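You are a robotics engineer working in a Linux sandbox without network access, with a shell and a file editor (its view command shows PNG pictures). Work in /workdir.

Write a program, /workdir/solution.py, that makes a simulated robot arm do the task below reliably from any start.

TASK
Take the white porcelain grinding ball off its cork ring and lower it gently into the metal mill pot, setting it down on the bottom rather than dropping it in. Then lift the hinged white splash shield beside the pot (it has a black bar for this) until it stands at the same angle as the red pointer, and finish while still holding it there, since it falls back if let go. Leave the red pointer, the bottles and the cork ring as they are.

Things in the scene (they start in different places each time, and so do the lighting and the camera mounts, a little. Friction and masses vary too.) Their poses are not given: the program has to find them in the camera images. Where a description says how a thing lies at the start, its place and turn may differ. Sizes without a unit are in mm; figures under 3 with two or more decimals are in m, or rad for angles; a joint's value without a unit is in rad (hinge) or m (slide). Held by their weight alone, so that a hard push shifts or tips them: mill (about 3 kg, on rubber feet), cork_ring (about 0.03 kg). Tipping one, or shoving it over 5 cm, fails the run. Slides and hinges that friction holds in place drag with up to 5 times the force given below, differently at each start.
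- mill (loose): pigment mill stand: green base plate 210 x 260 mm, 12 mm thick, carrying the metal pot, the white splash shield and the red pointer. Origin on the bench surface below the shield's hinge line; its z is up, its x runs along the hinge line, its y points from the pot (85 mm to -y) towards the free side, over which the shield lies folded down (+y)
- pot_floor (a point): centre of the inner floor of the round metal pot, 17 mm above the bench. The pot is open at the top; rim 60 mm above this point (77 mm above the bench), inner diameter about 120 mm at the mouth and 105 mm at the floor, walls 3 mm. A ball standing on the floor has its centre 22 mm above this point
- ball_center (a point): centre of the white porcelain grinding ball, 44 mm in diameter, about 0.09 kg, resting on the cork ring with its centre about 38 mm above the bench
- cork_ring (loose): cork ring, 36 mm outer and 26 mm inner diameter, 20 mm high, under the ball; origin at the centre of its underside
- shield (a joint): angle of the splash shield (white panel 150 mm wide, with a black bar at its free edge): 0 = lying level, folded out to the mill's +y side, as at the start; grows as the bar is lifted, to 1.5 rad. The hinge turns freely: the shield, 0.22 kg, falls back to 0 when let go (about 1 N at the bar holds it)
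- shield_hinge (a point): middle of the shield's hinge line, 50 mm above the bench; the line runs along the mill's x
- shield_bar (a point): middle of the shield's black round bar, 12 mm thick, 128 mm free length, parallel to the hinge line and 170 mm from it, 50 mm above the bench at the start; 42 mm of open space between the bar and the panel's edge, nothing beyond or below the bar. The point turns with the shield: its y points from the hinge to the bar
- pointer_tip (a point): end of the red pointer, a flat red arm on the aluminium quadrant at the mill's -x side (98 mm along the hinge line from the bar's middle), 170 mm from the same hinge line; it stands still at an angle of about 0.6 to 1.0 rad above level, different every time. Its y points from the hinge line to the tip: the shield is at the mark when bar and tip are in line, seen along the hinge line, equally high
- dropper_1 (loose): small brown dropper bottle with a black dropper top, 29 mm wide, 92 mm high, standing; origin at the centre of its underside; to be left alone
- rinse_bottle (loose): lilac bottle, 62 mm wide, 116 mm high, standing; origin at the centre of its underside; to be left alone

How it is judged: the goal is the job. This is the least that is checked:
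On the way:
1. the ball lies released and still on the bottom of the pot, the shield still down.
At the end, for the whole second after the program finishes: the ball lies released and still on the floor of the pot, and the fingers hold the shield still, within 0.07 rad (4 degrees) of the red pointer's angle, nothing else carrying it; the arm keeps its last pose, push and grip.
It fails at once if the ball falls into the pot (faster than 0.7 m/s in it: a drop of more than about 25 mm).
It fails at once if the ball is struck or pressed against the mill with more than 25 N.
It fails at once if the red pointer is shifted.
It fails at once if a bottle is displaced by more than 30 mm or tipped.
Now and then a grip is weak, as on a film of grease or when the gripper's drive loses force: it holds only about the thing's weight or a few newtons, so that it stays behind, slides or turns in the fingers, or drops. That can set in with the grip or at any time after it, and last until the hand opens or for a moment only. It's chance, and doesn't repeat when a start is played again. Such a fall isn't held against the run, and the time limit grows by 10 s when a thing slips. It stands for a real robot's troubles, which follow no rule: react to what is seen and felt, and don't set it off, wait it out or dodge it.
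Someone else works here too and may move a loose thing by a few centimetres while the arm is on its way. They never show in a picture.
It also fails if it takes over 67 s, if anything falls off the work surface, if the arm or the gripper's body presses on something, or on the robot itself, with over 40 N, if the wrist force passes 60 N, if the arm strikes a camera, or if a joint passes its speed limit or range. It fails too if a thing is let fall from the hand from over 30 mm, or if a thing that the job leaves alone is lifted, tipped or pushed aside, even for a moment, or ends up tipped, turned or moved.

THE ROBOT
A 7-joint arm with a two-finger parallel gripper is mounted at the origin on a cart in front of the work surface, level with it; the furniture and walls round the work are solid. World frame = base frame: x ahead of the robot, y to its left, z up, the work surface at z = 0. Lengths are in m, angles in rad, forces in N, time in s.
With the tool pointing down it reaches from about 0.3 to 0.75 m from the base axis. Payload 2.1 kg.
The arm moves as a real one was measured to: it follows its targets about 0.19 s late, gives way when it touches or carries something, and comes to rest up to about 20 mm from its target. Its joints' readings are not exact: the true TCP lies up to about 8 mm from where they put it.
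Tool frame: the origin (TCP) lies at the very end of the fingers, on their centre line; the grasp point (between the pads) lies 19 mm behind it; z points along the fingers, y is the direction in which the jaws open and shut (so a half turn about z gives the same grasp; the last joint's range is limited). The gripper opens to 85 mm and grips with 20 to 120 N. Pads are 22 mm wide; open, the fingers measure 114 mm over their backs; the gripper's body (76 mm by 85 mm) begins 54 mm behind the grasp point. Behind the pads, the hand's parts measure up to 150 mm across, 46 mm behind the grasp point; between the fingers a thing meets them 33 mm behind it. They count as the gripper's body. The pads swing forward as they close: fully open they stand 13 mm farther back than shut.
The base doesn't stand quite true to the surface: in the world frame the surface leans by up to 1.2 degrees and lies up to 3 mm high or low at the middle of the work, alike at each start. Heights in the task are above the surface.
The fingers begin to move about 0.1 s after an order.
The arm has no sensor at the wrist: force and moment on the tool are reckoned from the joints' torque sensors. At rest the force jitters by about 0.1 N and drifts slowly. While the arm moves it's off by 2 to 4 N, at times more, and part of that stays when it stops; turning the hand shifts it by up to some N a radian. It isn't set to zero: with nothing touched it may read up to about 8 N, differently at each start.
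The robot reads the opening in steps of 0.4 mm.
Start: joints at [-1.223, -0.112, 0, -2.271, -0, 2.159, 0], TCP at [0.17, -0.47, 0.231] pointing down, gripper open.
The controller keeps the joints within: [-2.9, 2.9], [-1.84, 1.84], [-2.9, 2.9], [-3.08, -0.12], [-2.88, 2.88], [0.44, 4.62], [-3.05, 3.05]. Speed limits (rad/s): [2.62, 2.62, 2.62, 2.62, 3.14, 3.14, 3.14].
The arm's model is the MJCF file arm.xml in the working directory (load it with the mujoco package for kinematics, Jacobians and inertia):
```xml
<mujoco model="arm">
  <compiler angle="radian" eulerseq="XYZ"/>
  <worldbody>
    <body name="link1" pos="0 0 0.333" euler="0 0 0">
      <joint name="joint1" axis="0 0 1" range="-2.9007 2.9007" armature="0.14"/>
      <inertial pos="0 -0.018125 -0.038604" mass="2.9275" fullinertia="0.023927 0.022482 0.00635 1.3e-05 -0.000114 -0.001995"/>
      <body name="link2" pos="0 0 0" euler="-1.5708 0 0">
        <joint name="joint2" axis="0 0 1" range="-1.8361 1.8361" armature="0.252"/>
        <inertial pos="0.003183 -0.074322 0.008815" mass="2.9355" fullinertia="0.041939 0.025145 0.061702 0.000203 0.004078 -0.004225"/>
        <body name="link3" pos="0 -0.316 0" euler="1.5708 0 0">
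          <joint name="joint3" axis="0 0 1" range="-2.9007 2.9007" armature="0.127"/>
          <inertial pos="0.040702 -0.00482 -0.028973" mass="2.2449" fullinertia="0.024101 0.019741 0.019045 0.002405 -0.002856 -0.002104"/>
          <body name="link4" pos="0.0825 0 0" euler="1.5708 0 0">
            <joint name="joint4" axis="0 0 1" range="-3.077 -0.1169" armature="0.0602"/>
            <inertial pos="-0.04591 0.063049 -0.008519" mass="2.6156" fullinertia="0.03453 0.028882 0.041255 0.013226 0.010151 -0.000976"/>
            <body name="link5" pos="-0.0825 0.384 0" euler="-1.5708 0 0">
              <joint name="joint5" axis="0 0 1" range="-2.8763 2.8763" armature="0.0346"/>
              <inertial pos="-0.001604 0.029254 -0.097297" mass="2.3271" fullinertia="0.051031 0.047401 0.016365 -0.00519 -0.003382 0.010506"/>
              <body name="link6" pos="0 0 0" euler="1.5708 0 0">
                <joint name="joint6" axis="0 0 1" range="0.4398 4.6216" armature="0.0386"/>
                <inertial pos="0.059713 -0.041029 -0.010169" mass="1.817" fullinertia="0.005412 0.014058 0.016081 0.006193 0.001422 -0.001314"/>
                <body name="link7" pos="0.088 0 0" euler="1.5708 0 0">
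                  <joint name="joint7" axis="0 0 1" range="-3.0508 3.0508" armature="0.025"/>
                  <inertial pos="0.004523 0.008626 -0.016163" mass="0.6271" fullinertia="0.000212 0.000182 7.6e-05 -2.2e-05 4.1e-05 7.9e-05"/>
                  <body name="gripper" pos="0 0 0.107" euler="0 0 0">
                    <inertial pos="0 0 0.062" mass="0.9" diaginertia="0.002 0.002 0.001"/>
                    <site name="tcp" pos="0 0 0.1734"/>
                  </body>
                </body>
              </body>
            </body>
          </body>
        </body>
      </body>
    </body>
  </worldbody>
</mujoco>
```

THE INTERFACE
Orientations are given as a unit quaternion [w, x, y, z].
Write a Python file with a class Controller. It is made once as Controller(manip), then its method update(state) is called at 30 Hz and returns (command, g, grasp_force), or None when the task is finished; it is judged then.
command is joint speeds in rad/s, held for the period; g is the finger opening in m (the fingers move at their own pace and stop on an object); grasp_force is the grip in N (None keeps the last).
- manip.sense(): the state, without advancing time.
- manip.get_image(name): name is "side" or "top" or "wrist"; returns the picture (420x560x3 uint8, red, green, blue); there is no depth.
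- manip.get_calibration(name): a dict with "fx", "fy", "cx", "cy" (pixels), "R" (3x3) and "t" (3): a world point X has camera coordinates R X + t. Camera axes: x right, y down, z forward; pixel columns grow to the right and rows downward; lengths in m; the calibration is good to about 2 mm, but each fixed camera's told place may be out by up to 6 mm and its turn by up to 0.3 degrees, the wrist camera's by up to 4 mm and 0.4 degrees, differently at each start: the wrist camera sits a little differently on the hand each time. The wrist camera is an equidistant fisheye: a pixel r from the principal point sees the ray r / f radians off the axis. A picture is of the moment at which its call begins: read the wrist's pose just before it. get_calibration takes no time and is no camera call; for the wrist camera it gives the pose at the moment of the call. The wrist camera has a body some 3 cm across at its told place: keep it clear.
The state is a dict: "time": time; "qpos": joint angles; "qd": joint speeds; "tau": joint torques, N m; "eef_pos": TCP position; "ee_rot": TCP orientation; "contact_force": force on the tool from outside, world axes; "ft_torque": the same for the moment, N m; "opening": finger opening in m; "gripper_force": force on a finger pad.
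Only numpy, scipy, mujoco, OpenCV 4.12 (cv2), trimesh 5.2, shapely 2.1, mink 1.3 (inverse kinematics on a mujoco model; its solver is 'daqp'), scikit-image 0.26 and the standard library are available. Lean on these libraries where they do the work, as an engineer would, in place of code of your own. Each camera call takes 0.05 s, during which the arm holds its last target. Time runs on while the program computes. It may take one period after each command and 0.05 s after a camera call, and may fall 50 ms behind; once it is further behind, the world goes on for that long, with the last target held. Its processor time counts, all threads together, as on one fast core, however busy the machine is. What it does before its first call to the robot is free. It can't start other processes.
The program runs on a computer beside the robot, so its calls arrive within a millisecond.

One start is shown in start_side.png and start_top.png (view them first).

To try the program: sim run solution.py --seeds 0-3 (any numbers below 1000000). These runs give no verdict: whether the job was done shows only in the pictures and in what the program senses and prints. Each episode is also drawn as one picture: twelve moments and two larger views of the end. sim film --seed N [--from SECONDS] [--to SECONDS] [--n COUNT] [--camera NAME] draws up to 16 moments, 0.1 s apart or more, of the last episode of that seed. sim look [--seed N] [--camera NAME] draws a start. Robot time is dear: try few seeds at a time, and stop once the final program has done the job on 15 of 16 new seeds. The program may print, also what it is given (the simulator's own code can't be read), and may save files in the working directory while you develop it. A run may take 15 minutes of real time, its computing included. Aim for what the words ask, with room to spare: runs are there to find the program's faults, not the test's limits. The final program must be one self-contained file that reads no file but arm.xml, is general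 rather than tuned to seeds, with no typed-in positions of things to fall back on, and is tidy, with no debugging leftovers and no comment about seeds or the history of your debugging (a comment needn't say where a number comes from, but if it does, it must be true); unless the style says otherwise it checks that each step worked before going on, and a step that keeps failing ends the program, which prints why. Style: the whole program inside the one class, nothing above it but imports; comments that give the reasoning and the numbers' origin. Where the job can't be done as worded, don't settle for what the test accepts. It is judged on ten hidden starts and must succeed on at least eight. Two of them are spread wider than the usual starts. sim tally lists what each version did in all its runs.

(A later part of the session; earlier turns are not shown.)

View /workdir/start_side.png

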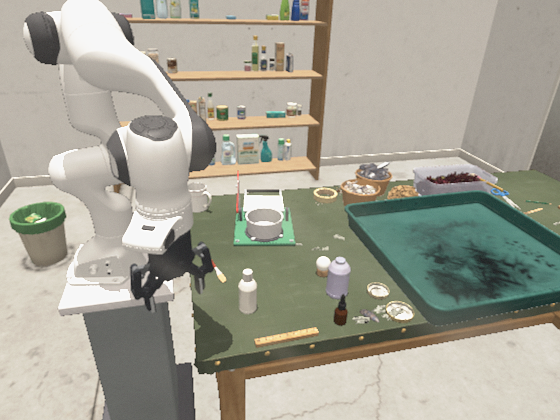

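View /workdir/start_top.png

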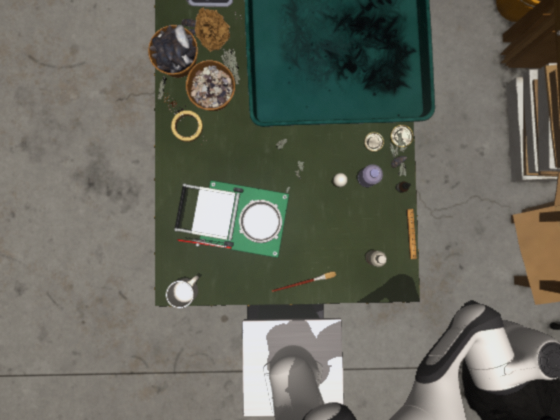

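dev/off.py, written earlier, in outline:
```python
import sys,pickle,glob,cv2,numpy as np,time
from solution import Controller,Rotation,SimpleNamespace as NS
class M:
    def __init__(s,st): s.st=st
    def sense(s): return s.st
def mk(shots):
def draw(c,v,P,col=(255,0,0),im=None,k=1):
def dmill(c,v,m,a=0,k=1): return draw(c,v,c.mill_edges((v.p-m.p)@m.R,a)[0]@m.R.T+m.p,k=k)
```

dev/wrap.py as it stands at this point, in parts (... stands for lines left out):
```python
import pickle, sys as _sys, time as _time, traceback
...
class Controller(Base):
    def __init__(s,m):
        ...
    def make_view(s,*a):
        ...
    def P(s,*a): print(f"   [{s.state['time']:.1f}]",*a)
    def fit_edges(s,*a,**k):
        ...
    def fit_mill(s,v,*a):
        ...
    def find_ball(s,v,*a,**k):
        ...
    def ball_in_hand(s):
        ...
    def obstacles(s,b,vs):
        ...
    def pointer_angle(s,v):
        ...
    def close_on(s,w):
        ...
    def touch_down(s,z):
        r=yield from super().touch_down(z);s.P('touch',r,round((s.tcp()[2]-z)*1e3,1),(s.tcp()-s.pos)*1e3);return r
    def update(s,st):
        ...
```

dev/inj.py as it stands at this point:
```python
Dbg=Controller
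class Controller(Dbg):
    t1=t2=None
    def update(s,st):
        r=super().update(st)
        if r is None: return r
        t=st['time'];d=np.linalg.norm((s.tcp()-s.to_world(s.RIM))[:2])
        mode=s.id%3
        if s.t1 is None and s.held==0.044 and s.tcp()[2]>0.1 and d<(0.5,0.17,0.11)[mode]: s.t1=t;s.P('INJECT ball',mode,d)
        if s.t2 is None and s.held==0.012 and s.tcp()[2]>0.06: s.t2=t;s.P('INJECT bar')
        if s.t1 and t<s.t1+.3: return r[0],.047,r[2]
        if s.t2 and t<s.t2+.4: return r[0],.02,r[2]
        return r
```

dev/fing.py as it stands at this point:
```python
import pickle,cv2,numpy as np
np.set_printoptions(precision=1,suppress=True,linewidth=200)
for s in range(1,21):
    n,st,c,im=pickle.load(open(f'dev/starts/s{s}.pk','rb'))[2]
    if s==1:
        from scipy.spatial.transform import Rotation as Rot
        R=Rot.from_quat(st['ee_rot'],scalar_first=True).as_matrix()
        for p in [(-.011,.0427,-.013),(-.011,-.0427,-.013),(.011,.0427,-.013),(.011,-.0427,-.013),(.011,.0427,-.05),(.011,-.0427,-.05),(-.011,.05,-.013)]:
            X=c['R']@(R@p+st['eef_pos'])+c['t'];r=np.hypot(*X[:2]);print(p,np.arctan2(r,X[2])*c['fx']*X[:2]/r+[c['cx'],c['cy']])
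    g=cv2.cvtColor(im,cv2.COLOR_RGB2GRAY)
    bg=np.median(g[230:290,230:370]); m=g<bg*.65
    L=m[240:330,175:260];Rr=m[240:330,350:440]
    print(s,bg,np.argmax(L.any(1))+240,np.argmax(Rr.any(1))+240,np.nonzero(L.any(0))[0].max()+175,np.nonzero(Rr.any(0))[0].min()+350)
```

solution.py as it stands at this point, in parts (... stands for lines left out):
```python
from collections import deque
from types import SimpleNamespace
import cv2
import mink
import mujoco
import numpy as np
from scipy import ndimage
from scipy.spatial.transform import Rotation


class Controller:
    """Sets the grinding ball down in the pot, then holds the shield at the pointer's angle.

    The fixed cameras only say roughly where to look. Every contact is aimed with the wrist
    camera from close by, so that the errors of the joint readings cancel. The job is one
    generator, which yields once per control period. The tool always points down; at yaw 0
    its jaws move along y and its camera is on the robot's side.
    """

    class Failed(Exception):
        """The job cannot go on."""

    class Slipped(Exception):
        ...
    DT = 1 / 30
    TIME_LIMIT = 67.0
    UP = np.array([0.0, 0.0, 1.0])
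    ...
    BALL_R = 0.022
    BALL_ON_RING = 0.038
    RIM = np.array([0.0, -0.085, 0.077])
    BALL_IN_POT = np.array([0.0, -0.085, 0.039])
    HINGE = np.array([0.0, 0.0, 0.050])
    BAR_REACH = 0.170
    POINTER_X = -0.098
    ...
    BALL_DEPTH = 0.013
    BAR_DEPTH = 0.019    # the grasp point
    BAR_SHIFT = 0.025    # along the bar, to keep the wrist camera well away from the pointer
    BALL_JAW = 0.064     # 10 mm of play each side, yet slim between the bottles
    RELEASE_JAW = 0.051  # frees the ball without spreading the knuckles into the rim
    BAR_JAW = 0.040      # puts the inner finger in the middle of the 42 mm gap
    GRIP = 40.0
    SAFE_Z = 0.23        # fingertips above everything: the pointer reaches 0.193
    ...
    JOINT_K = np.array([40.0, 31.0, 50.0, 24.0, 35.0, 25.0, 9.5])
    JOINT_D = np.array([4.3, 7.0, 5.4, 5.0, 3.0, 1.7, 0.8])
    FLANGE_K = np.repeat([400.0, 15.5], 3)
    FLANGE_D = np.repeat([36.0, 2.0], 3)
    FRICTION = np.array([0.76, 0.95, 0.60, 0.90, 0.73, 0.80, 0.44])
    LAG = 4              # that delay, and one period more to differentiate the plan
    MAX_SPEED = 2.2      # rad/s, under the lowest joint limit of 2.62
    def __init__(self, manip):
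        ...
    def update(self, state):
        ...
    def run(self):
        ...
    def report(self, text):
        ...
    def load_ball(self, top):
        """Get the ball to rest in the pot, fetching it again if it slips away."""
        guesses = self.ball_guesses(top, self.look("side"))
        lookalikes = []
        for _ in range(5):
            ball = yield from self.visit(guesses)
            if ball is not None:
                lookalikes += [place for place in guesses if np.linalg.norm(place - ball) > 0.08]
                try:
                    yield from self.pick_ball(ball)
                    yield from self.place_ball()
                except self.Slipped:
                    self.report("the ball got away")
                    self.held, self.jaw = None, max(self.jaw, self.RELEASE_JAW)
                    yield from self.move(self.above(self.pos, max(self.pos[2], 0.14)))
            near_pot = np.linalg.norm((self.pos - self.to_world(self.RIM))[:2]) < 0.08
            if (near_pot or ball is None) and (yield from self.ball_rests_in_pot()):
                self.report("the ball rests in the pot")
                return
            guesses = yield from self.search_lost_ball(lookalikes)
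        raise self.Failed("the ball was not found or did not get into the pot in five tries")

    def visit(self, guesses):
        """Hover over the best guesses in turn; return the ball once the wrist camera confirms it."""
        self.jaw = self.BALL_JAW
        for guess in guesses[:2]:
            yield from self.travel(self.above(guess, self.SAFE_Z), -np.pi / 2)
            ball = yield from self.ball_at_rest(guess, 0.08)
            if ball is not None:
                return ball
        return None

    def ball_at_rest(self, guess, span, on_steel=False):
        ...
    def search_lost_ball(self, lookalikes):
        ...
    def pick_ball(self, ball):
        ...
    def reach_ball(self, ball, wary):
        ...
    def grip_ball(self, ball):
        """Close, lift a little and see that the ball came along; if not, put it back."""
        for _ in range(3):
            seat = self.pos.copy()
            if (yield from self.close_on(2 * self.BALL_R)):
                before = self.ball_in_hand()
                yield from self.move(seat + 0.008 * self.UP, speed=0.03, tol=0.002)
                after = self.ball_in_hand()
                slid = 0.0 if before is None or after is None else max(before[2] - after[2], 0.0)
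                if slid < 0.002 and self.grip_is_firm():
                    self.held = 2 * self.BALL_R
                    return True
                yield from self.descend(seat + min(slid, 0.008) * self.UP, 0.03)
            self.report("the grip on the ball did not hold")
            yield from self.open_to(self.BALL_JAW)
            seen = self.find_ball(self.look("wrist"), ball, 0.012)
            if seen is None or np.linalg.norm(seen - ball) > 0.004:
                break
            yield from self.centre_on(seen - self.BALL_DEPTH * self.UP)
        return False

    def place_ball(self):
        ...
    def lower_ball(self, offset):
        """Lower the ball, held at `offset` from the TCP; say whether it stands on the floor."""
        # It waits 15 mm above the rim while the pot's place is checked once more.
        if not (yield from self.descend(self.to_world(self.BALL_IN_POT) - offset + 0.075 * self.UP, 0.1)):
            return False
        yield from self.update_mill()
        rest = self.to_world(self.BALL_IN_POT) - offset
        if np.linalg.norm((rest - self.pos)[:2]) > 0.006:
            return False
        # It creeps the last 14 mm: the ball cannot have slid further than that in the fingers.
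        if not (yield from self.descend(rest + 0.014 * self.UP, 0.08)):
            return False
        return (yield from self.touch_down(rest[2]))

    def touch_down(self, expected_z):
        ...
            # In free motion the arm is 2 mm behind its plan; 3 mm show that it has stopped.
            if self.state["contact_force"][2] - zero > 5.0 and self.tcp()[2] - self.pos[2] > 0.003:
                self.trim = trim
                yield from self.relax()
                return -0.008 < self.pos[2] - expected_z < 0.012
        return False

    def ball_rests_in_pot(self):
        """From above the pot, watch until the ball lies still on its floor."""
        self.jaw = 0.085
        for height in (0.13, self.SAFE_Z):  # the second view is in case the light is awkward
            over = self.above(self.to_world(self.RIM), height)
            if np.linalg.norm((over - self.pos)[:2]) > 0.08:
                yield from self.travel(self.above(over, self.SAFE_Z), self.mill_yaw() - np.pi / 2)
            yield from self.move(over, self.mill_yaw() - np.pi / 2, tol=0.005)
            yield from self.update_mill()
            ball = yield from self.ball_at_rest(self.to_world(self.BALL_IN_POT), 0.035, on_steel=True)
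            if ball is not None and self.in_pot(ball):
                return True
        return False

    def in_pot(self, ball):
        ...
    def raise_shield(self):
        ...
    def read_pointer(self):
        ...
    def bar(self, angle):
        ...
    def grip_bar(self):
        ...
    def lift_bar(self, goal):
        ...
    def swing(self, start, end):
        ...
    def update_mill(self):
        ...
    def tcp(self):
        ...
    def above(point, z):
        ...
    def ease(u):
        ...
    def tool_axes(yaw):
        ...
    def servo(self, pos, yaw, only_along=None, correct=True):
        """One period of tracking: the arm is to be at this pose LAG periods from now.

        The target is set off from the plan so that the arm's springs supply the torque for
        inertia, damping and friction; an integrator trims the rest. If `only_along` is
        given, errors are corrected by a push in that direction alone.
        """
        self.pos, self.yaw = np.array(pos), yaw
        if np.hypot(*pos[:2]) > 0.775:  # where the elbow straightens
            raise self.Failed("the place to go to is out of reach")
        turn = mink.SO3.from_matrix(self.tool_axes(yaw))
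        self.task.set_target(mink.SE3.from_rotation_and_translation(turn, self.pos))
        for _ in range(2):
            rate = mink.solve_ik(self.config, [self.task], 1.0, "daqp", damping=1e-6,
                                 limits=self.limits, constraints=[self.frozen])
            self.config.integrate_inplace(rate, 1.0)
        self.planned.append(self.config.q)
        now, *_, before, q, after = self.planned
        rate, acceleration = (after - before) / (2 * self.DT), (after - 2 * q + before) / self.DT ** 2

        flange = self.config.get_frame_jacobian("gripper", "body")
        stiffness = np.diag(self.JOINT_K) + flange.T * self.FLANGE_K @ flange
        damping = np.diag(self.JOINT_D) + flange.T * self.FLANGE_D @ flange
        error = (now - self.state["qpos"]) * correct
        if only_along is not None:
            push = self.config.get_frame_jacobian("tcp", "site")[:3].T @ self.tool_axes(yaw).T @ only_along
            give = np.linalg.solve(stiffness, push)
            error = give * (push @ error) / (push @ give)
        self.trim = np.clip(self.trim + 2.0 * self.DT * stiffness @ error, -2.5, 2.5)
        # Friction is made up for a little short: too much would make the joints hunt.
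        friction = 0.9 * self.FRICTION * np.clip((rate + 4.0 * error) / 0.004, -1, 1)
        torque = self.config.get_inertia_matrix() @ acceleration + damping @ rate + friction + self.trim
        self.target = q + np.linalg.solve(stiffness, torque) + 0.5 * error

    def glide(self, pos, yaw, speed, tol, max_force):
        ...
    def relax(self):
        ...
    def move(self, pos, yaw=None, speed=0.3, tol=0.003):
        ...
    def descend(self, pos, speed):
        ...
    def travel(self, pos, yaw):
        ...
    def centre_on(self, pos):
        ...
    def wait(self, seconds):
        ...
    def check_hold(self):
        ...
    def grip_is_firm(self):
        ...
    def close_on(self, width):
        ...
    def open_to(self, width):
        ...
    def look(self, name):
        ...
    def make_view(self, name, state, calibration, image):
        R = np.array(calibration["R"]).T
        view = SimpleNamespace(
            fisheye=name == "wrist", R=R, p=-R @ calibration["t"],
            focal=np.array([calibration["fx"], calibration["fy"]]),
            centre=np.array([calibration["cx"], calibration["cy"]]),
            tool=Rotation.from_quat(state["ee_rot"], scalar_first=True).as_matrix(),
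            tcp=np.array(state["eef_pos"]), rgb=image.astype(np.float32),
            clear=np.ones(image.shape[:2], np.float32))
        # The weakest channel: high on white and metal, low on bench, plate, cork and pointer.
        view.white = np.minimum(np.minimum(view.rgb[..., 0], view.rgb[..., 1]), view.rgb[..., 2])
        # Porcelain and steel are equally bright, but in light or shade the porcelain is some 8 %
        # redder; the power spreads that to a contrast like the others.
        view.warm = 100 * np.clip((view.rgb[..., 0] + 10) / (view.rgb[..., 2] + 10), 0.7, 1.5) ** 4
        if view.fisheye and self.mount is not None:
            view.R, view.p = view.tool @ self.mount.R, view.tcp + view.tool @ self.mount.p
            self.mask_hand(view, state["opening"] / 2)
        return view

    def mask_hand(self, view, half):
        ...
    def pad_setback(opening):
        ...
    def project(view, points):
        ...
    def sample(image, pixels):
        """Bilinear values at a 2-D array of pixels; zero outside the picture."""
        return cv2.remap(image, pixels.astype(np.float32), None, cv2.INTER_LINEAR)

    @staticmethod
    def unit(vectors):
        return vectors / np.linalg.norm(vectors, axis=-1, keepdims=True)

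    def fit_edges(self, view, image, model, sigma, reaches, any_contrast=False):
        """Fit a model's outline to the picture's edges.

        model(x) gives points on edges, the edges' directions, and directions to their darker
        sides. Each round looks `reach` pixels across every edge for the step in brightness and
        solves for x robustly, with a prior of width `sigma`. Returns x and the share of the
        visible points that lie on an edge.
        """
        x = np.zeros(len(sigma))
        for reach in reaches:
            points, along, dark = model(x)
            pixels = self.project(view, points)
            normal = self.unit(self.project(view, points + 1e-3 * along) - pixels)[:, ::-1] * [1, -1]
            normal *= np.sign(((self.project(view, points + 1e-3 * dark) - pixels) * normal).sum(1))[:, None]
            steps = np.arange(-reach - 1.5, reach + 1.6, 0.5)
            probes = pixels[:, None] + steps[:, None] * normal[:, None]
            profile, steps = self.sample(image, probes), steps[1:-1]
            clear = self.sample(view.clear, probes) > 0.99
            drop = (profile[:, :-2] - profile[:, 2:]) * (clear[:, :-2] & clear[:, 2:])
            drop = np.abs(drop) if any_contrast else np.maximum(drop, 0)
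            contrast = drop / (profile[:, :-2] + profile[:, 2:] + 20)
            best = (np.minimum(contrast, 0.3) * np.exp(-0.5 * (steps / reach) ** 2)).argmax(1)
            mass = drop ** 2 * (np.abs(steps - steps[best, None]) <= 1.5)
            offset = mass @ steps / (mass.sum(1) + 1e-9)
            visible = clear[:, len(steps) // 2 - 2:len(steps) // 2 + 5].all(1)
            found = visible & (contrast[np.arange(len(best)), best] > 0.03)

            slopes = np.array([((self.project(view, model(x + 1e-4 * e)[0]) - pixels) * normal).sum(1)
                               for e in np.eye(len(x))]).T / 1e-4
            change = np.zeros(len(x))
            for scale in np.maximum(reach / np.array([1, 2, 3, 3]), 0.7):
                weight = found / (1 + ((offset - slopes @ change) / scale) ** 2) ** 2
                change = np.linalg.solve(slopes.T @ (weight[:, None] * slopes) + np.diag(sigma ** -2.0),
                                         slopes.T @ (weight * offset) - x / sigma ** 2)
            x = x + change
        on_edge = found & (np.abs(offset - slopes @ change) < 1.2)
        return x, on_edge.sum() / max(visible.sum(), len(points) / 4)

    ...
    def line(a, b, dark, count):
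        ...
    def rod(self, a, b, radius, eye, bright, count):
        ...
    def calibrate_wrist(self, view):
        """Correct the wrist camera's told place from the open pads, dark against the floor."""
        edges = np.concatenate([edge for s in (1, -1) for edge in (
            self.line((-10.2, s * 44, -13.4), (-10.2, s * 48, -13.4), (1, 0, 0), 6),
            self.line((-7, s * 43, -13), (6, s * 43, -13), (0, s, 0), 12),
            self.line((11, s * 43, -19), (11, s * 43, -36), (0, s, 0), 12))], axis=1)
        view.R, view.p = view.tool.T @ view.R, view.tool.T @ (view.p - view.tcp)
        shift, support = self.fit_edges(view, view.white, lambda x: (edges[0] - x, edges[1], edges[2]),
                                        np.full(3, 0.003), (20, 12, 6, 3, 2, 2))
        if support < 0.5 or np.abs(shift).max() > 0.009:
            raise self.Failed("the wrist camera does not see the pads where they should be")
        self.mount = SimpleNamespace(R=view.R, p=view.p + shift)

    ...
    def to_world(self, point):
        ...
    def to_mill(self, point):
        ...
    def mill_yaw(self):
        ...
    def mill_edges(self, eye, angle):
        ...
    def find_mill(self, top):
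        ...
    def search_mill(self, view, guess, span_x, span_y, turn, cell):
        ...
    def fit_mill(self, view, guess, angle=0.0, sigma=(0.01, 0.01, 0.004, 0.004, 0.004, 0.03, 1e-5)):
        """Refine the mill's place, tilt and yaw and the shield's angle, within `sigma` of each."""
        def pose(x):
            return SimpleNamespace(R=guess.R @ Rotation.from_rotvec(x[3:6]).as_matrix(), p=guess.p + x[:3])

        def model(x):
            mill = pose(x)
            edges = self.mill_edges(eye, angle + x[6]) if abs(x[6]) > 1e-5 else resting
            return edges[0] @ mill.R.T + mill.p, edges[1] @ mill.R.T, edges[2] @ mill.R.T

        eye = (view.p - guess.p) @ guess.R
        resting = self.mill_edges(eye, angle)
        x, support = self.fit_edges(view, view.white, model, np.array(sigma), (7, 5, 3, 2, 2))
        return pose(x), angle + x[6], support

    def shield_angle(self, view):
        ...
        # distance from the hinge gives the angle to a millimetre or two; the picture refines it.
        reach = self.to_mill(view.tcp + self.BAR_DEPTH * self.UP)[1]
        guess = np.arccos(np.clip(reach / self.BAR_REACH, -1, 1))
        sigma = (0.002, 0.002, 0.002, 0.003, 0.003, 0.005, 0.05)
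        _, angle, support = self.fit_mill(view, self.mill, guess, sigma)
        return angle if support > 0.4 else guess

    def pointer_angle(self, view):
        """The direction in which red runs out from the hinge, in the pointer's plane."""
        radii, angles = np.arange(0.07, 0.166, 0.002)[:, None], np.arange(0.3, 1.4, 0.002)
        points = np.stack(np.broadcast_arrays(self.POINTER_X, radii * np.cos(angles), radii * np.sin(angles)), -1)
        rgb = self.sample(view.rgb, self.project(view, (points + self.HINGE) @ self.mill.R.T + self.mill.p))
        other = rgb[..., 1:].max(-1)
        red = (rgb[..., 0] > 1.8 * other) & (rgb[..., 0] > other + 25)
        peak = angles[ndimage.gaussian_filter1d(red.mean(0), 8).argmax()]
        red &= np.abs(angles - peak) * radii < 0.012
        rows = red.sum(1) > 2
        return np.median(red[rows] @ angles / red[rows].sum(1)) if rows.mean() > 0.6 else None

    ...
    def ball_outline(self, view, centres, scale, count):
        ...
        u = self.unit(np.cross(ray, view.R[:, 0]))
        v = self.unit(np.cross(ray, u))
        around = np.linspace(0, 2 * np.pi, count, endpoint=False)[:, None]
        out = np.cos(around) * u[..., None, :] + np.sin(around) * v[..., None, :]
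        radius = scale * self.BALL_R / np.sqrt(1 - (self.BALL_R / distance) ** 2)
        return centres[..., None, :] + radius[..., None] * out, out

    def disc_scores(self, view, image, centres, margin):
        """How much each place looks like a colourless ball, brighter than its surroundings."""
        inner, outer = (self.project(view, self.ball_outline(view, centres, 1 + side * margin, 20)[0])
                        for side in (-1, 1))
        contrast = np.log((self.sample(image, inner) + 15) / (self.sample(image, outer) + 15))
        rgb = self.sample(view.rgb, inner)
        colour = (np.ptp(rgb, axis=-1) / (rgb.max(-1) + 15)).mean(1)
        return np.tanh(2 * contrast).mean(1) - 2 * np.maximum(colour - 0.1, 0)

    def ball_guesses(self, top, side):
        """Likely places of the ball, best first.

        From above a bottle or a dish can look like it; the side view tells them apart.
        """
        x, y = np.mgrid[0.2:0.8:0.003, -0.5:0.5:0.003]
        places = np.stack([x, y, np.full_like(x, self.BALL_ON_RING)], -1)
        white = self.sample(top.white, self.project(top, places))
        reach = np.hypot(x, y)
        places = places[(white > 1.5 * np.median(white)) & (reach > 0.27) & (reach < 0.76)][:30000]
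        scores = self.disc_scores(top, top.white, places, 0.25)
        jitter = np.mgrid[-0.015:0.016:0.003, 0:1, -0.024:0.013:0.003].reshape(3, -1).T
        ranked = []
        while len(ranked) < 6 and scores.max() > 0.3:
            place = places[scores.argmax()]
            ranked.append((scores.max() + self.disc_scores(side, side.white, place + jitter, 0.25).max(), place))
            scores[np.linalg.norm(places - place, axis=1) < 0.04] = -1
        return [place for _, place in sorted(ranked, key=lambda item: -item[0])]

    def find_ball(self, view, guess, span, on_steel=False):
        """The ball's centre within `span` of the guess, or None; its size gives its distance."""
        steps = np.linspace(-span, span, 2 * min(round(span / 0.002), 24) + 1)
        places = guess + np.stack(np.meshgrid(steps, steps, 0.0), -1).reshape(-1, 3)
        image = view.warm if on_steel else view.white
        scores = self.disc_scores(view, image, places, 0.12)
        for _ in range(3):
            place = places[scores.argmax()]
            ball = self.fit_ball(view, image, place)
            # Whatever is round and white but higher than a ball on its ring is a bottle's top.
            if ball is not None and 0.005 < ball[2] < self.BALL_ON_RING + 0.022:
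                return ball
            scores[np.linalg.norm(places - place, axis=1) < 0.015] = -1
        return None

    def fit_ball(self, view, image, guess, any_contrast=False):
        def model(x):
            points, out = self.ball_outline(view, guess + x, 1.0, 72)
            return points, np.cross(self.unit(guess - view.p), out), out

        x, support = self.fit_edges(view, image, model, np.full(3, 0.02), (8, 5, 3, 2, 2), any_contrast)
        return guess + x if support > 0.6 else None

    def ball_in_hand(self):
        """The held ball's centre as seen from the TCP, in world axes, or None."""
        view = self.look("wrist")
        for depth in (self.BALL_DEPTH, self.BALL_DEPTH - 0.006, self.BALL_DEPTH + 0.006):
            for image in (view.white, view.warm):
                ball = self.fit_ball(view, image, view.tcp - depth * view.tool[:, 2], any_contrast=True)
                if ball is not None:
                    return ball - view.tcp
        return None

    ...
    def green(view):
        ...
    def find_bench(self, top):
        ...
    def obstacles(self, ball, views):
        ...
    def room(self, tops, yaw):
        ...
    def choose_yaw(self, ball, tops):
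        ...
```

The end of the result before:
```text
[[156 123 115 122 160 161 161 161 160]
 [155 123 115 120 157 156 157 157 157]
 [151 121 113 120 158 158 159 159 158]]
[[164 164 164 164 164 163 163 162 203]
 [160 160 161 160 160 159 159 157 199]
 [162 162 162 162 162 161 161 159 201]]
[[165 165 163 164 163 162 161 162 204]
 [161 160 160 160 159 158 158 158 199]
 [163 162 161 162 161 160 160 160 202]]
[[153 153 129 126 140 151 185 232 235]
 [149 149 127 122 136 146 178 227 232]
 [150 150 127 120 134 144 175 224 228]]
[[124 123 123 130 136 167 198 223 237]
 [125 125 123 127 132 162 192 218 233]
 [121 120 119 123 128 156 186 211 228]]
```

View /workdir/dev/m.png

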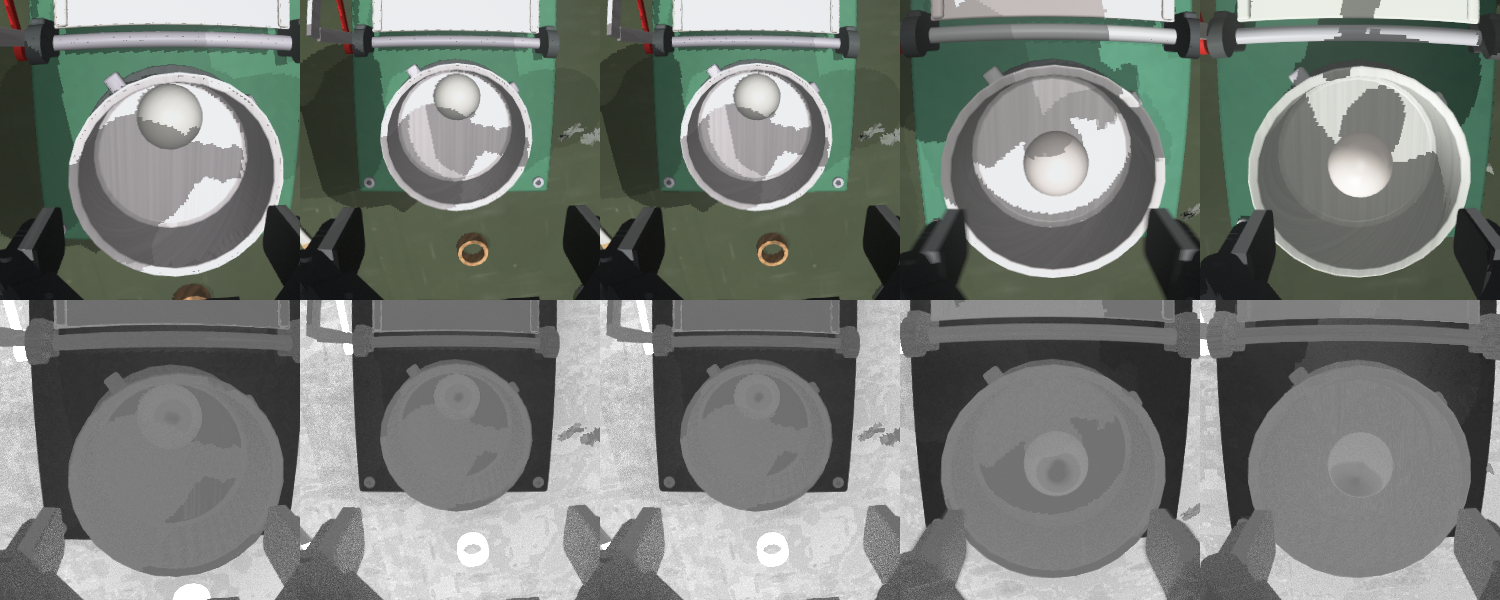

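```bash
cd /workdir; python - <<'E'
s=open('solution.py').read()
def R(a,b):
    global s
    assert s.count(a)==1,(s.count(a),a)
    s=s.replace(a,b)
def B(a,b,new):
    global s
    i=s.index(a);j=s.index(b,i) if b else len(s);s=s[:i]+new+s[j:]
B("        # Porcelain and steel","        if view.fisheye and self.mount",'''        # Against steel the ball may be lighter, darker or just a few per cent redder; the power
        # spreads that tint to a contrast like the others.
        tint = np.clip((view.rgb[..., 0] + 10) / (view.rgb[..., 2] + 10), 0.7, 1.5)
        view.white_and_tint = np.dstack([view.white, 100 * tint ** 4])
''')
R("def fit_edges(self, view, image, model,","def fit_edges(self, view, model,")
R('''solves for x robustly, with a prior of width `sigma`. Returns x and the share of the
        visible points that lie on an edge.
        """
''','''solves for x robustly, with a prior of width `sigma`. With `any_contrast`, a step either
        way in brightness or tint counts. Returns x and the share of the visible points that
        lie on an edge.
        """
        image = view.white_and_tint if any_contrast else view.white
''')
B("            profile, steps = self.sample(image","            best = (np.min",'''            profile, steps = np.atleast_3d(self.sample(image, probes)), steps[1:-1]
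            clear = self.sample(view.clear, probes) > 0.99
            drop = profile[:, :-2] - profile[:, 2:]
            drop = np.abs(drop) if any_contrast else np.maximum(drop, 0)
            contrast = (drop / (profile[:, :-2] + profile[:, 2:] + 20)).max(2) * clear[:, :-2] * clear[:, 2:]
''')
R("mass = drop ** 2 *","mass = drop.max(2) ** 2 *")
s=s.replace("self.fit_edges(view, view.white, ","self.fit_edges(view, ").replace("self.fit_edges(view, image, ","self.fit_edges(view, ")
R("def fit_ball(self, view, image, guess","def fit_ball(self, view, guess")
B("    def disc_scores","    def ball_guesses",'''    def outline_contrast(self, view, image, centres, margin):
        """The log ratio of the image just inside and just outside each ball's outline."""
        inner, outer = (self.sample(image, self.project(view, self.ball_outline(view, centres, scale, 24)[0]))
                        for scale in (1 - margin, 1 + margin))
        return np.log((inner + 15) / (outer + 15))

    def disc_scores(self, view, centres, margin):
        """How much each place looks like a colourless ball, brighter than its surroundings."""
        rgb = self.sample(view.rgb, self.project(view, self.ball_outline(view, centres, 1 - margin, 12)[0]))
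        colour = (np.ptp(rgb, axis=-1) / (rgb.max(-1) + 15)).mean(1)
        contrast = self.outline_contrast(view, view.white, centres, margin)
        return np.tanh(2 * contrast).mean(1) - 2 * np.maximum(colour - 0.1, 0)

''')
R("disc_scores(top, top.white, ","disc_scores(top, ");R("disc_scores(side, side.white, ","disc_scores(side, ")
B("        steps = np.linspace(-span","        for _ in range(3):\n            place =",'''        steps = np.linspace(-span, span, 2 * min(round(span / 0.0015), 26) + 1)
        places = guess + np.stack(np.meshgrid(steps, steps, 0.0), -1).reshape(-1, 3)
        if on_steel:
            contrast = self.outline_contrast(view, view.white_and_tint, places, 0.07)
            scores = np.tanh(8 * np.abs(contrast).max(2)).mean(1)
        else:
            scores = self.disc_scores(view, places, 0.12)
''')
R("self.fit_ball(view, image, place)","self.fit_ball(view, place, on_steel)")
R('''            for image in (view.white, view.warm):
                ball = self.fit_ball(view, image, view.tcp - depth * view.tool[:, 2], any_contrast=True)
                if ball is not None:
                    return ball - view.tcp
''','''            ball = self.fit_ball(view, view.tcp - depth * view.tool[:, 2], any_contrast=True)
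            if ball is not None:
                return ball - view.tcp
''')
R("np.full(3, 0.02), (8, 5, 3, 2, 2), any_contrast)","np.full(3, 0.02), (5, 4, 3, 2, 2), any_contrast)")
open('solution.py','w').write(s)
E
cat > dev/t7.py <<'E'
from off import *
class C(Controller):
    def fit_edges(s,*a,**k):
        r=super().fit_edges(*a,**k);s.sup=round(r[1],2);return r
import off;off.Controller=C
for f in sorted(glob.glob('dev/rec/*.pkl')):
    log,shots,calls=pickle.load(open(f,'rb'));c=mk(shots);A=[];H=[];Bn=[];fp=0
    for k in calls:
        v=c.make_view(*shots[k[1]]) if k[0]!='yaw' else None
        if k[0]=='mill': c.mill=k[2]
        if k[0]=='ball':
            a=k[3];steel=len(a)>2 and a[2] or k[4].get('on_steel');b=c.find_ball(v,a[0],a[1],steel)
            if steel:
                A.append((c.sup,None if b is None else round((b-a[0])[2]*1e3,1)))
                for d in np.random.default_rng(0).uniform(-.03,.03,(25,3))*[1,1,0]:
                    x=c.fit_edges(v,lambda x:(lambda p,o:(p,np.cross(c.unit(a[0]-v.p),o),o))(*c.ball_outline(v,a[0]+d+x,1,72)),np.full(3,.02),(5,4,3,2,2),True)[0]
                    if b is not None and np.linalg.norm(a[0]+d+x-b)>.006: fp=max(fp,c.sup)
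            elif k[2] is not None: Bn.append(99 if b is None else np.linalg.norm(b-k[2])*1e3)
        if k[0]=='hand':
            c.look=lambda n:v;b=c.ball_in_hand();H.append((c.sup,None if b is None else round(np.linalg.norm(b+v.tcp-k[2])*1e3,1)))
    print(f[8:14],str(A[:5]).replace('np.float64',''),'fp',fp,str(H).replace('np.float64',''),round(max(Bn),1))
E
python dev/t7.py
```

```text
343194 [] fp 0 [] 0.0
371984 [((0.97), (-3.2)), ((1.0), (-3.2)), ((0.99), (-3.1)), ((1.0), (-3.1)), ((1.0), (-3.1))] fp 0.42 [((1.0), (0.3)), ((1.0), (0.3)), ((1.0), (0.3)), ((1.0), (0.4))] 0.0
379195 [((0.96), (-3.0)), ((0.94), (-2.9))] fp 0.4 [((0.98), (0.1)), ((0.94), (0.0)), ((1.0), (0.1))] 0.0
410308 [((0.97), (-2.9)), ((0.93), (-2.9))] fp 0.32 [((1.0), (0.4)), ((1.0), (0.5)), ((0.88), (0.1))] 0.0
485983 [((0.99), (-3.4)), ((0.99), (-3.2))] fp 0.28 [((1.0), (0.0)), ((1.0), (0.0)), ((1.0), (0.2))] 0.0
583706 [((1.0), (-3.7)), ((0.97), (-3.8)), ((0.99), (-3.8)), ((1.0), (-3.5))] fp 0.47 [((1.0), (0.1)), ((1.0), (0.1))] 0.0
597266 [((1.0), (-2.4)), ((1.0), (-2.6))] fp 0.26 [((1.0), (0.1)), ((1.0), (0.1)), ((1.0), (0.1)), ((1.0), (0.0)), ((0.98), (0.1))] 0.0
617965 [((1.0), (-3.1)), ((1.0), (-3.1))] fp 0.19 [((1.0), (0.2)), ((1.0), (0.2)), ((1.0), (0.1)), ((1.0), (0.1)), ((1.0), (0.0))] 0.0
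629456 [((0.99), (-0.8)), ((0.97), (-0.8)), ((0.93), (-2.5)), ((0.94), (-2.6)), ((0.99), (-1.4))] fp 0.44 [((1.0), (0.3)), ((1.0), (0.4))] 0.0
678514 [((0.99), (-2.7)), ((0.99), (-2.6))] fp 0.33 [((1.0), (0.2)), ((1.0), (0.7)), ((1.0), (0.1))] 0.2
713366 [((0.94), (-4.5)), ((0.82), (-4.6)), ((0.88), (-4.8)), ((0.88), (-5.0))] fp 0.54 [((1.0), (0.0)), ((1.0), (0.5))] 0.0
754960 [] fp 0 [] 0.0
```

```bash
cd /workdir; python - <<'E'
s=open('solution.py').read()
def R(a,b):
    global s
    assert s.count(a)==1,(s.count(a),a)
    s=s.replace(a,b)
def B(a,b,new):
    global s
    i=s.index(a);j=s.index(b,i) if b else len(s);s=s[:i]+new+s[j:]
R("support > 0.6 else None","support > 0.65 else None")
B("        return (yield from self.touch_down","    def ball_rests_in_pot",'''        yield from self.touch_down(rest[2] - 0.009)
        # Whatever stopped the hand, let go only if the ball itself is down.
        seen = self.ball_in_hand()
        ball = self.tcp() + (offset if seen is None else seen)
        return abs(self.to_mill(ball)[2] - self.BALL_IN_POT[2]) < 0.007

    def touch_down(self, lowest):
        """Creep down at 15 mm/s until something pushes back, then take the push off again.

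        A ball in a weak grip slides up instead of pushing; `lowest` ends the creep then.
        """
        zero = self.state["contact_force"][2]
        trim, start = self.trim.copy(), self.pos.copy()
        for step in range(1, 66):
            self.servo(start - 0.015 * step * self.DT * self.UP, self.yaw)
            yield
            self.check_hold()
            # 5 N is above the force reading's error in motion and far below the 25 N allowed.
            # In free motion the arm is 2 mm behind its plan; 3 mm show that it has stopped.
            z = self.tcp()[2]
            if z < lowest or (self.state["contact_force"][2] - zero > 5.0 and z - self.pos[2] > 0.003):
                break
        self.trim = trim
        yield from self.relax()

''')
open('solution.py','w').write(s)
w=open('dev/wrap.py').read()
w=w.replace("round((s.tcp()[2]-z)*1e3,1)","round((s.tcp()[2]-z-.009)*1e3,1)")
w=w.replace("    def pointer_angle","    def ball_guesses(s,*a):\n        r=super().ball_guesses(*a);s.P('guess',np.array(r)[:3,:2].ravel()*1e3,'mill',s.mill.p*1e3);return r\n    def pointer_angle")
open('dev/wrap.py','w').write(w)
w=open('dev/inj.py').read()
w=w.replace("mode=s.id%3","mode=s.id//3%2").replace("(0.5,0.17,0.11)","(0.27,0.19)").replace("s.tcp()[2]>0.06","s.tcp()[2]>0.125")
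open('dev/inj.py','w').write(w)
E
cat solution.py dev/wrap.py dev/inj.py > dev/dbg3.py; sim run dev/dbg3.py --seeds 6,11,16,19 | grep -vE "\] (mill|kin|pointer|close)"
```

```text
seed 6: ran (55.0 s, 0.95 s of it while the program computed)
  peaks (forces smoothed over 0.04 s; joint_speed as a share of its limit): {'wrist_N': 1.89, 'joint_speed': 0.43}
  printed:
       [2.5] ball 3 [ 581.7 -235.5   27.1] 1.0
       [2.8] ball 4 [ 581.8 -235.6   26.9] 1.0
       [3.8] yaw -82 25 now 23
       [4.8] yaw -75 25 now 24
       [4.8] ball 7 [ 581.9 -233.2   28.8] 1.0
       [6.3] ball 9 [ 581.7 -231.    30.6] 1.0
       [7.3] ball 10 [ 581.5 -229.6   31.5] 0.97
       [8.1] inhand [ -1.5   0.1 -13.4] 1.0 41.9 40
       [8.9] inhand [ -1.4   0.  -13.3] 1.0 41.9 41
       [9.7] INJECT ball 0 0.16551965999993348
     10.2 s  the ball got away
       [15.6] ball 17 None 0.15
       [15.9] ball 18 None 0.18
       [18.7] ball 20 None 0.26
       [19.0] ball 21 None 0.31
       [20.2] ball 23 None 0.36
       [20.5] ball 24 None 0.31
       [25.6] ball 29 None 0.18
       [25.9] ball 30 None 0.18
       [28.6] ball 32 None 0.32
       [28.9] ball 33 None 0.32
       [30.1] ball 35 None 0.26
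       [30.4] ball 36 None 0.31
       [35.5] ball 41 None 0.18
       [35.8] ball 42 None 0.17
       [38.6] ball 44 None 0.39
       [38.9] ball 45 None 0.38
       [40.1] ball 47 None 0.38
       [40.4] ball 48 None 0.29
       [45.4] ball 53 None 0.18
       [45.7] ball 54 None 0.17
       [48.5] ball 56 None 0.38
       [48.8] ball 57 None 0.31
       [49.9] ball 59 None 0.24
       [50.2] ball 60 None 0.24
    Stopped at 53.4 s: the ball was not found or did not get into the pot in five tries
    rec 343194
seed 11: ran (51.93 s, 0.42 s of it while the program computed)
  peaks (forces smoothed over 0.04 s; joint_speed as a share of its limit): {'wrist_N': 10.3, 'joint_speed': 0.61}
  printed:
       [2.0] ball 3 [ 449.5 -251.8   28.1] 1.0
       [2.4] ball 4 [ 449.5 -251.7   28.3] 1.0
       [3.3] yaw -142 25 now 15
       [4.5] yaw -150 23 now 14
       [4.5] ball 7 [ 448.4 -250.3   28.8] 1.0
       [6.0] ball 9 [ 448.5 -247.8   30.7] 1.0
       [6.9] ball 10 [ 448.3 -246.7   31. ] 0.99
       [8.0] inhand [ -0.2   0.1 -13.1] 1.0 41.9 40
       [8.7] inhand [ -0.2   0.1 -12.9] 1.0 41.9 41
       [10.8] INJECT ball 0 0.2655887139906201
     11.3 s  the ball got away
       [17.3] ball 17 [437.2 -79.4  16.1] 1.0
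       [17.6] ball 18 [437.3 -79.4  15.4] 1.0
       [18.8] yaw -90 25 now 25
       [19.8] yaw -98 25 now 23
       [19.8] ball 21 [436.  -77.3  16.8] 1.0
       [21.4] ball 23 [434.8 -75.2  18.3] 1.0
       [22.4] ball 24 [434.1 -74.2  19. ] 1.0
       [23.5] inhand [ -0.2   0.1 -13.3] 1.0 41.9 41
       [24.2] inhand [ -0.3   0.1 -13.5] 1.0 43.3 9
     25.1 s  the hand touched something on its way down
     25.1 s  the grip on the ball did not hold
       [25.5] ball 27 [435.6 -74.4  18.9] 0.97
       [27.0] inhand [ -0.4   0.1 -13. ] 1.0 41.9 40
       [27.7] inhand [ -0.4   0.1 -12.9] 1.0 41.9 41
       [30.3] inhand [ -0.4   0.1 -12.9] 1.0 41.9 41
       [34.8] touch None -1.9 [0.5 0.1 0.2]
       [34.8] inhand [  0.    0.2 -12.4] 0.96 41.9 41
       [36.9] ball 35 [436.7  63.1  37.1] 0.97
       [37.2] ball 36 [436.7  63.1  37. ] 0.97
     37.2 s  the ball rests in the pot
     39.4 s  the pointer stands at 0.938 rad
       [46.8] INJECT bar
     50.5 s  the shield is held at 0.943 rad
    rec 528098
seed 16: ran (59.06 s, 0.46 s of it while the program computed)
  peaks (forces smoothed over 0.04 s; joint_speed as a share of its limit): {'wrist_N': 8.12, 'joint_speed': 0.55}
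  printed:
       [1.9] ball 3 [ 446.1 -298.7   26.4] 1.0
       [2.2] ball 4 [ 446.1 -298.7   26.1] 1.0
       [3.2] yaw 0 19 now 11
       [5.1] yaw 0 25 now 25
       [5.1] ball 7 [ 446.2 -295.4   28.2] 1.0
       [6.5] ball 9 [ 445.8 -293.9   29.9] 1.0
       [7.5] ball 10 [ 445.6 -293.1   30.5] 1.0
       [8.6] inhand [ -0.4  -0.1 -13.2] 1.0 41.9 40
       [9.4] inhand [ -0.4  -0.  -13.2] 1.0 41.9 41
       [11.6] INJECT ball 0 0.2697837131256727
     12.1 s  the ball got away
       [18.1] ball 17 [449.6 -75.   13.7] 1.0
       [18.4] ball 18 [449.6 -75.1  13.1] 1.0
       [19.6] yaw -90 25 now 25
       [20.7] yaw -90 25 now 25
       [20.7] ball 21 [448.7 -72.2  17.4] 1.0
       [22.3] ball 23 [447.8 -70.2  18.5] 1.0
       [23.3] ball 24 [447.3 -68.9  19.6] 1.0
       [24.2] inhand [ -1.7   0.2 -14.2] 1.0 41.9 40
       [24.8] inhand [ -1.7   0.1 -14.1] 1.0 41.9 41
       [27.3] inhand [ -1.6   0.1 -14. ] 1.0 41.9 41
       [31.5] touch None -1.5 [0.3 0.  0.1]
       [31.5] inhand [ -1.5   0.2 -13.8] 1.0 41.9 41
       [33.5] ball 32 [459.   56.2  38.8] 0.94
       [33.8] ball 33 [459.   56.3  38.9] 0.94
     33.8 s  the ball rests in the pot
     36.0 s  the pointer stands at 0.766 rad
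       [43.4] INJECT bar
     44.9 s  the shield is not held safely at the mark; laying it down to grip again
     57.6 s  the shield is held at 0.772 rad
    rec 579392
seed 19: ran (54.82 s, 0.42 s of it while the program computed)
  peaks (forces smoothed over 0.04 s; joint_speed as a share of its limit): {'wrist_N': 4.62, 'joint_speed': 0.48}
  printed:
       [2.3] ball 3 [ 456.9 -167.1   31.4] 1.0
       [2.6] ball 4 [ 456.9 -167.1   31.3] 1.0
       [3.8] yaw -90 25 now 25
       [4.8] yaw -98 25 now 23
       [4.8] ball 7 [ 456.7 -165.6   31.4] 1.0
       [6.2] ball 9 [ 456.4 -164.1   32.5] 1.0
       [7.2] ball 10 [ 456.2 -163.3   33. ] 1.0
       [8.1] inhand [ -1.    0.1 -13.1] 1.0 41.9 40
       [8.9] inhand [ -1.    0.  -13.2] 1.0 42.6 18
      9.6 s  the grip on the ball did not hold
       [9.9] ball 13 [ 456.3 -163.3   33.1] 1.0
       [11.1] inhand [ -0.1   0.  -12.4] 1.0 41.9 40
       [11.8] inhand [ -0.    0.  -12.2] 1.0 41.9 41
       [13.9] INJECT ball 0 0.2677513343382697
     14.3 s  the ball got away
       [21.2] ball 20 [487.5   9.9  18.1] 1.0
       [21.6] ball 21 [487.5   9.8  17.7] 1.0
       [22.7] yaw -90 25 now 25
       [23.8] yaw -90 25 now 25
       [23.8] ball 24 [486.7  11.5  19.7] 1.0
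       [25.4] ball 26 [485.7  12.7  20.3] 1.0
       [26.3] ball 27 [485.1  13.4  20.9] 1.0
       [27.2] inhand [ -0.9   0.  -13.7] 1.0 43.3 4
       [27.9] inhand [-0.9  0.  -7.4] 1.0 43.7 3
     28.2 s  the grip on the ball did not hold
       [28.6] ball 30 [486.   13.3  20.8] 1.0
       [30.0] inhand [ -0.    0.1 -12.8] 1.0 41.9 40
       [30.8] inhand [ -0.1   0.  -12.8] 1.0 41.9 41
       [33.4] inhand [  0.2  -0.  -12.6] 1.0 41.9 41
       [37.9] touch None -2.1 [0.5 0.1 0.2]
       [37.9] inhand [  0.2   0.  -12.4] 1.0 41.9 41
       [39.9] ball 38 [515.7 142.7  39.1] 1.0
       [40.2] ball 39 [515.7 142.7  39.1] 1.0
     40.2 s  the ball rests in the pot
     42.4 s  the pointer stands at 0.869 rad
       [49.8] INJECT bar
     53.4 s  the shield is held at 0.870 rad
    rec 655855
seed 6 drawn, picture: /workdir/pics/film_46_6.png
seed 11 drawn, picture: /workdir/pics/film_46_11.png
seed 16 drawn, picture: /workdir/pics/film_46_16.png
seed 19 drawn, picture: /workdir/pics/film_46_19.png
4 run
```

```bash
cd /workdir; cat > dev/t8.py <<'E'
from off import *
log,shots,calls=pickle.load(open(f'dev/rec/343194.pkl','rb'));c=mk(shots)
T=[s for s in shots if s[0]=='top'];S=[s for s in shots if s[0]=='side']
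tile([T[0][3][...,::-1],T[1][3][...,::-1],T[-1][3][...,::-1],S[0][3][...,::-1],S[2][3][...,::-1],S[-1][3][...,::-1]],3)
print(np.array(c.ball_guesses(c.make_view(*T[1]),c.make_view(*S[2])))*1e3)
E
python dev/t8.py
```

View /workdir/dev/m.png

```text
[[ 344. -278.   38.]
 [ 707. -278.   38.]
 [ 512.  127.   38.]
 [ 632.  121.   38.]
 [ 569. -419.   38.]
 [ 236.  325.   38.]]
```

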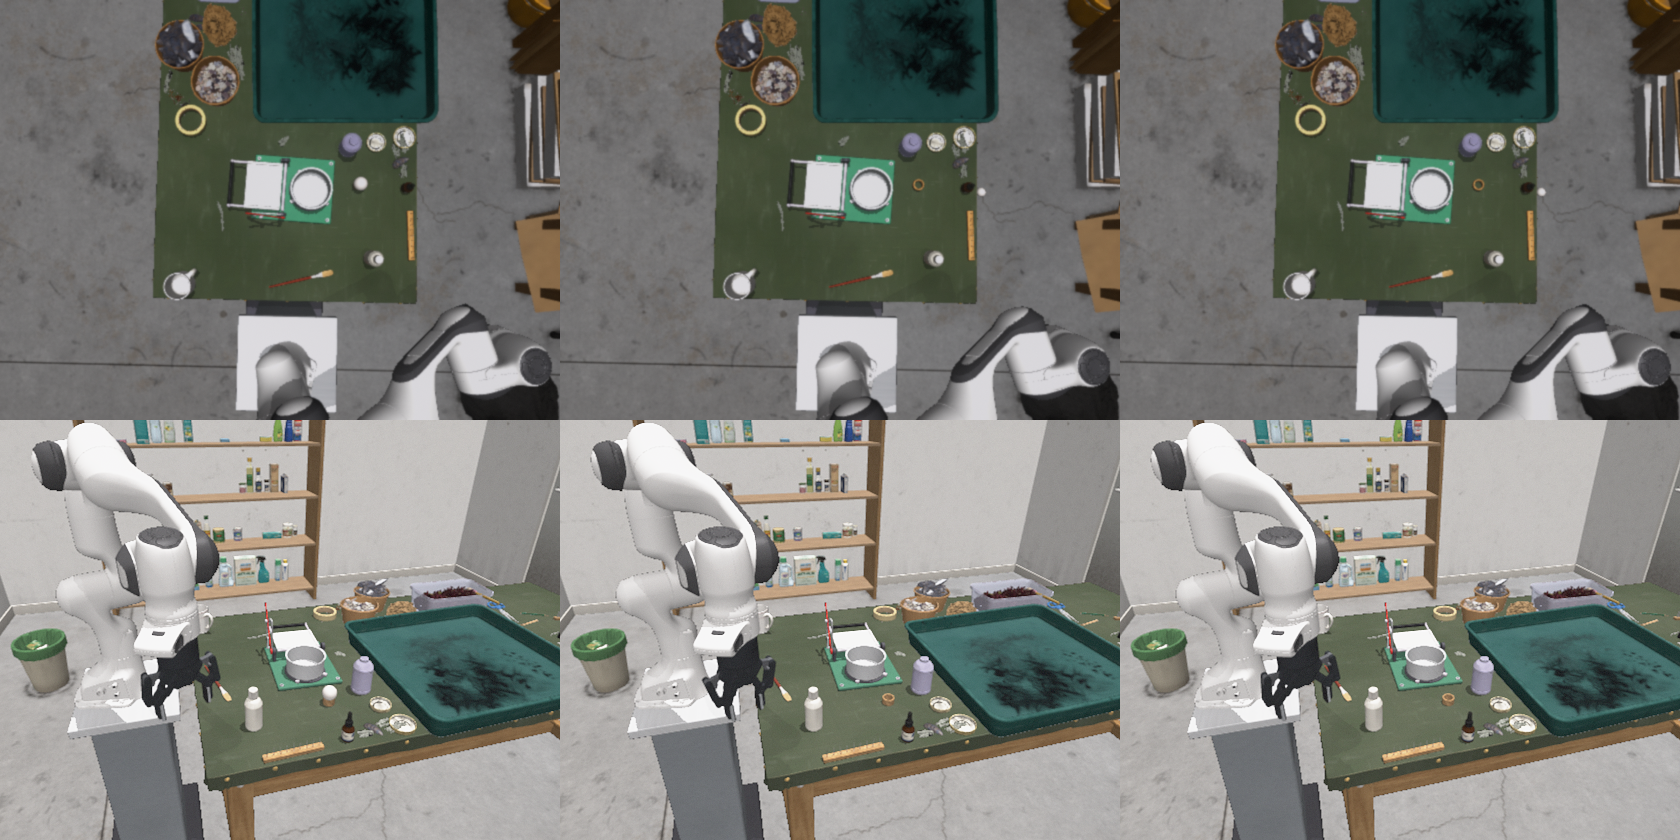

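```bash
cd /workdir; python - <<'E'
s=open('solution.py').read()
def R(a,b):
    global s
    assert s.count(a)==1,(s.count(a),a)
    s=s.replace(a,b)
def B(a,b,new):
    global s
    i=s.index(a);j=s.index(b,i) if b else len(s);s=s[:i]+new+s[j:]
B("        lookalikes = []\n","    def visit",'''        lookalikes = []
        for _ in range(4):
            ball = yield from self.visit(guesses[:2])
            if ball is None:
                lookalikes += guesses[:2]
            else:
                lookalikes += [place for place in guesses if np.linalg.norm(place - ball) > 0.08]
                try:
                    yield from self.pick_ball(ball)
                    yield from self.place_ball()
                except self.Slipped:
                    self.report("the ball got away")
                    self.held, self.jaw = None, max(self.jaw, self.RELEASE_JAW)
                    yield from self.move(self.above(self.pos, max(self.pos[2], 0.14)))
            near_pot = np.linalg.norm((self.pos - self.to_world(self.RIM))[:2]) < 0.08
            if (near_pot or ball is None) and (yield from self.ball_rests_in_pot()):
                self.report("the ball rests in the pot")
                return
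            if not guesses:
                raise self.Failed("the ball is neither in the pot nor in sight on the bench")
            guesses = yield from self.search_lost_ball(lookalikes)
        raise self.Failed("the ball did not get into the pot in four tries")

''')
R('''Hover over the best guesses in turn''','''Hover over the guesses in turn''')
R("for guess in guesses[:2]:","for guess in guesses:")
R('''        places = places[(white > 1.5 * np.median(white)) & (reach > 0.27) & (reach < 0.76)][:30000]
''','''        on_bench = self.sample(self.bench.on_bench, self.project(self.bench, places)) > 0
        bright = white > 1.5 * np.median(white[on_bench])
        places = places[bright & on_bench & (reach > 0.27) & (reach < 0.77)][:30000]  # OpenCV's limit
''')
B("        if np.hypot(*pos[:2]) > 0.775","        self.task.set_target",'''        # Upright, the tool reaches 0.78 before the elbow is straight; leaning it out adds 4 cm.
        reach = np.hypot(*pos[:2])
        if reach > 0.815:
            raise self.Failed("the place to go to is out of reach")
        lean = np.clip((reach - 0.745) / 0.07, 0, 1) * 0.15 * np.cross(pos, self.UP) / reach
        axes = Rotation.from_rotvec(lean).as_matrix() @ self.tool_axes(yaw)
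        turn = mink.SO3.from_matrix(axes)
''')
R('''[:3].T @ self.tool_axes(yaw).T @ only_along''','''[:3].T @ axes.T @ only_along''')
R('''            raise self.Failed("the wrist camera does not see the pads where they should be")
''','''            self.report("the pads are not clear in the wrist picture; using the camera's told place")
            shift = np.zeros(3)
''')
R("The tool always points down;","The tool points down;")
open('solution.py','w').write(s)
E
cat > dev/t9.py <<'E'
from off import *
np.set_printoptions(precision=2)
for s in range(1,21):
    sh=pickle.load(open(f'dev/starts/s{s}.pk','rb'));c=mk(sh);top,side=c.make_view(*sh[0]),c.make_view(*sh[1]);c.bench=c.find_bench(top)
    x,y=np.mgrid[.38:.65:.004,-.35:-.1:.004];P=np.dstack([x,y,0*x]);o=[]
    for v in (top,side):
        a=c.sample(cv2.GaussianBlur(v.rgb,(0,0),1),c.project(v,P));o+=[np.median(a[...,1]/a[...,0]),np.median(a[...,1]/a[...,2])]
    g=c.ball_guesses(top,side);print(s,np.array(o),int(top.on_bench.sum()),g[0][:2],len(g))
for f in sorted(glob.glob('dev/rec/*.pkl')):
    log,shots,calls=pickle.load(open(f,'rb'));a=cv2.GaussianBlur(shots[3][3].astype(np.float32),(0,0),1)[60:220,150:420];print(f,np.percentile(a[...,1]/a[...,0],[20,50]),np.percentile(a[...,1]/a[...,2],[20,50]))
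E
python dev/t9.py
```

```text
1 [1.1  1.54 1.04 1.29] 79403 [ 0.57 -0.13] 6
2 [1.12 1.47 1.07 1.25] 64779 [ 0.56 -0.27] 6
3 [1.13 1.41 1.06 1.25] 64564 [ 0.4  -0.16] 6
4 [1.14 1.47 1.06 1.27] 67329 [ 0.48 -0.15] 6
5 [1.09 1.51 1.03 1.29] 64238 [ 0.49 -0.17] 6
6 [1.14 1.38 1.07 1.23] 64120 [ 0.58 -0.23] 6
7 [1.14 1.47 1.07 1.26] 65949 [ 0.46 -0.11] 6
8 [1.07 1.57 1.02 1.3 ] 65332 [ 0.48 -0.28] 6
9 [1.13 1.48 1.06 1.26] 64668 [ 0.62 -0.12] 6
10 [1.1  1.44 1.03 1.26] 63729 [ 0.59 -0.27] 6
11 [1.12 1.43 1.05 1.23] 66992 [ 0.44 -0.24] 6
12 [1.15 1.44 1.08 1.26] 63975 [ 0.56 -0.37] 6
13 [1.14 1.42 1.07 1.25] 65512 [ 0.46 -0.15] 6
14 [1.1  1.45 1.05 1.27] 67039 [ 0.47 -0.2 ] 6
15 [1.13 1.45 1.07 1.28] 67011 [ 0.6  -0.21] 6
16 [1.14 1.47 1.06 1.28] 64325 [ 0.44 -0.29] 6
17 [1.06 1.52 1.02 1.3 ] 195826 [ 0.44 -0.15] 6
18 [1.12 1.48 1.05 1.27] 64344 [ 0.4  -0.13] 6
19 [1.12 1.45 1.07 1.26] 64194 [ 0.46 -0.15] 6
20 [1.12 1.39 1.07 1.24] 64936 [ 0.46 -0.34] 6
dev/rec/343194.pkl [1.1  1.12] [1.24 1.28]
dev/rec/371984.pkl [1.08 1.1 ] [1.25 1.28]
dev/rec/379195.pkl [1.1  1.11] [1.24 1.26]
dev/rec/410308.pkl [1.06 1.08] [1.22 1.25]
dev/rec/485983.pkl [1.04 1.08] [1.25 1.3 ]
dev/rec/528098.pkl [1.07 1.08] [1.26 1.27]
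dev/rec/579392.pkl [1.07 1.09] [1.24 1.27]
dev/rec/583706.pkl [1.04 1.05] [1.3  1.32]
dev/rec/597266.pkl [1.01 1.06] [1.07 1.28]
dev/rec/617965.pkl [1.09 1.09] [1.25 1.28]
dev/rec/629456.pkl [1.09 1.1 ] [1.24 1.28]
dev/rec/655855.pkl [1.08 1.09] [1.24 1.27]
dev/rec/678514.pkl [1.07 1.09] [1.21 1.25]
dev/rec/713366.pkl [1.08 1.09] [1.26 1.27]
dev/rec/754960.pkl [1.06 1.08] [1.27 1.29]
```

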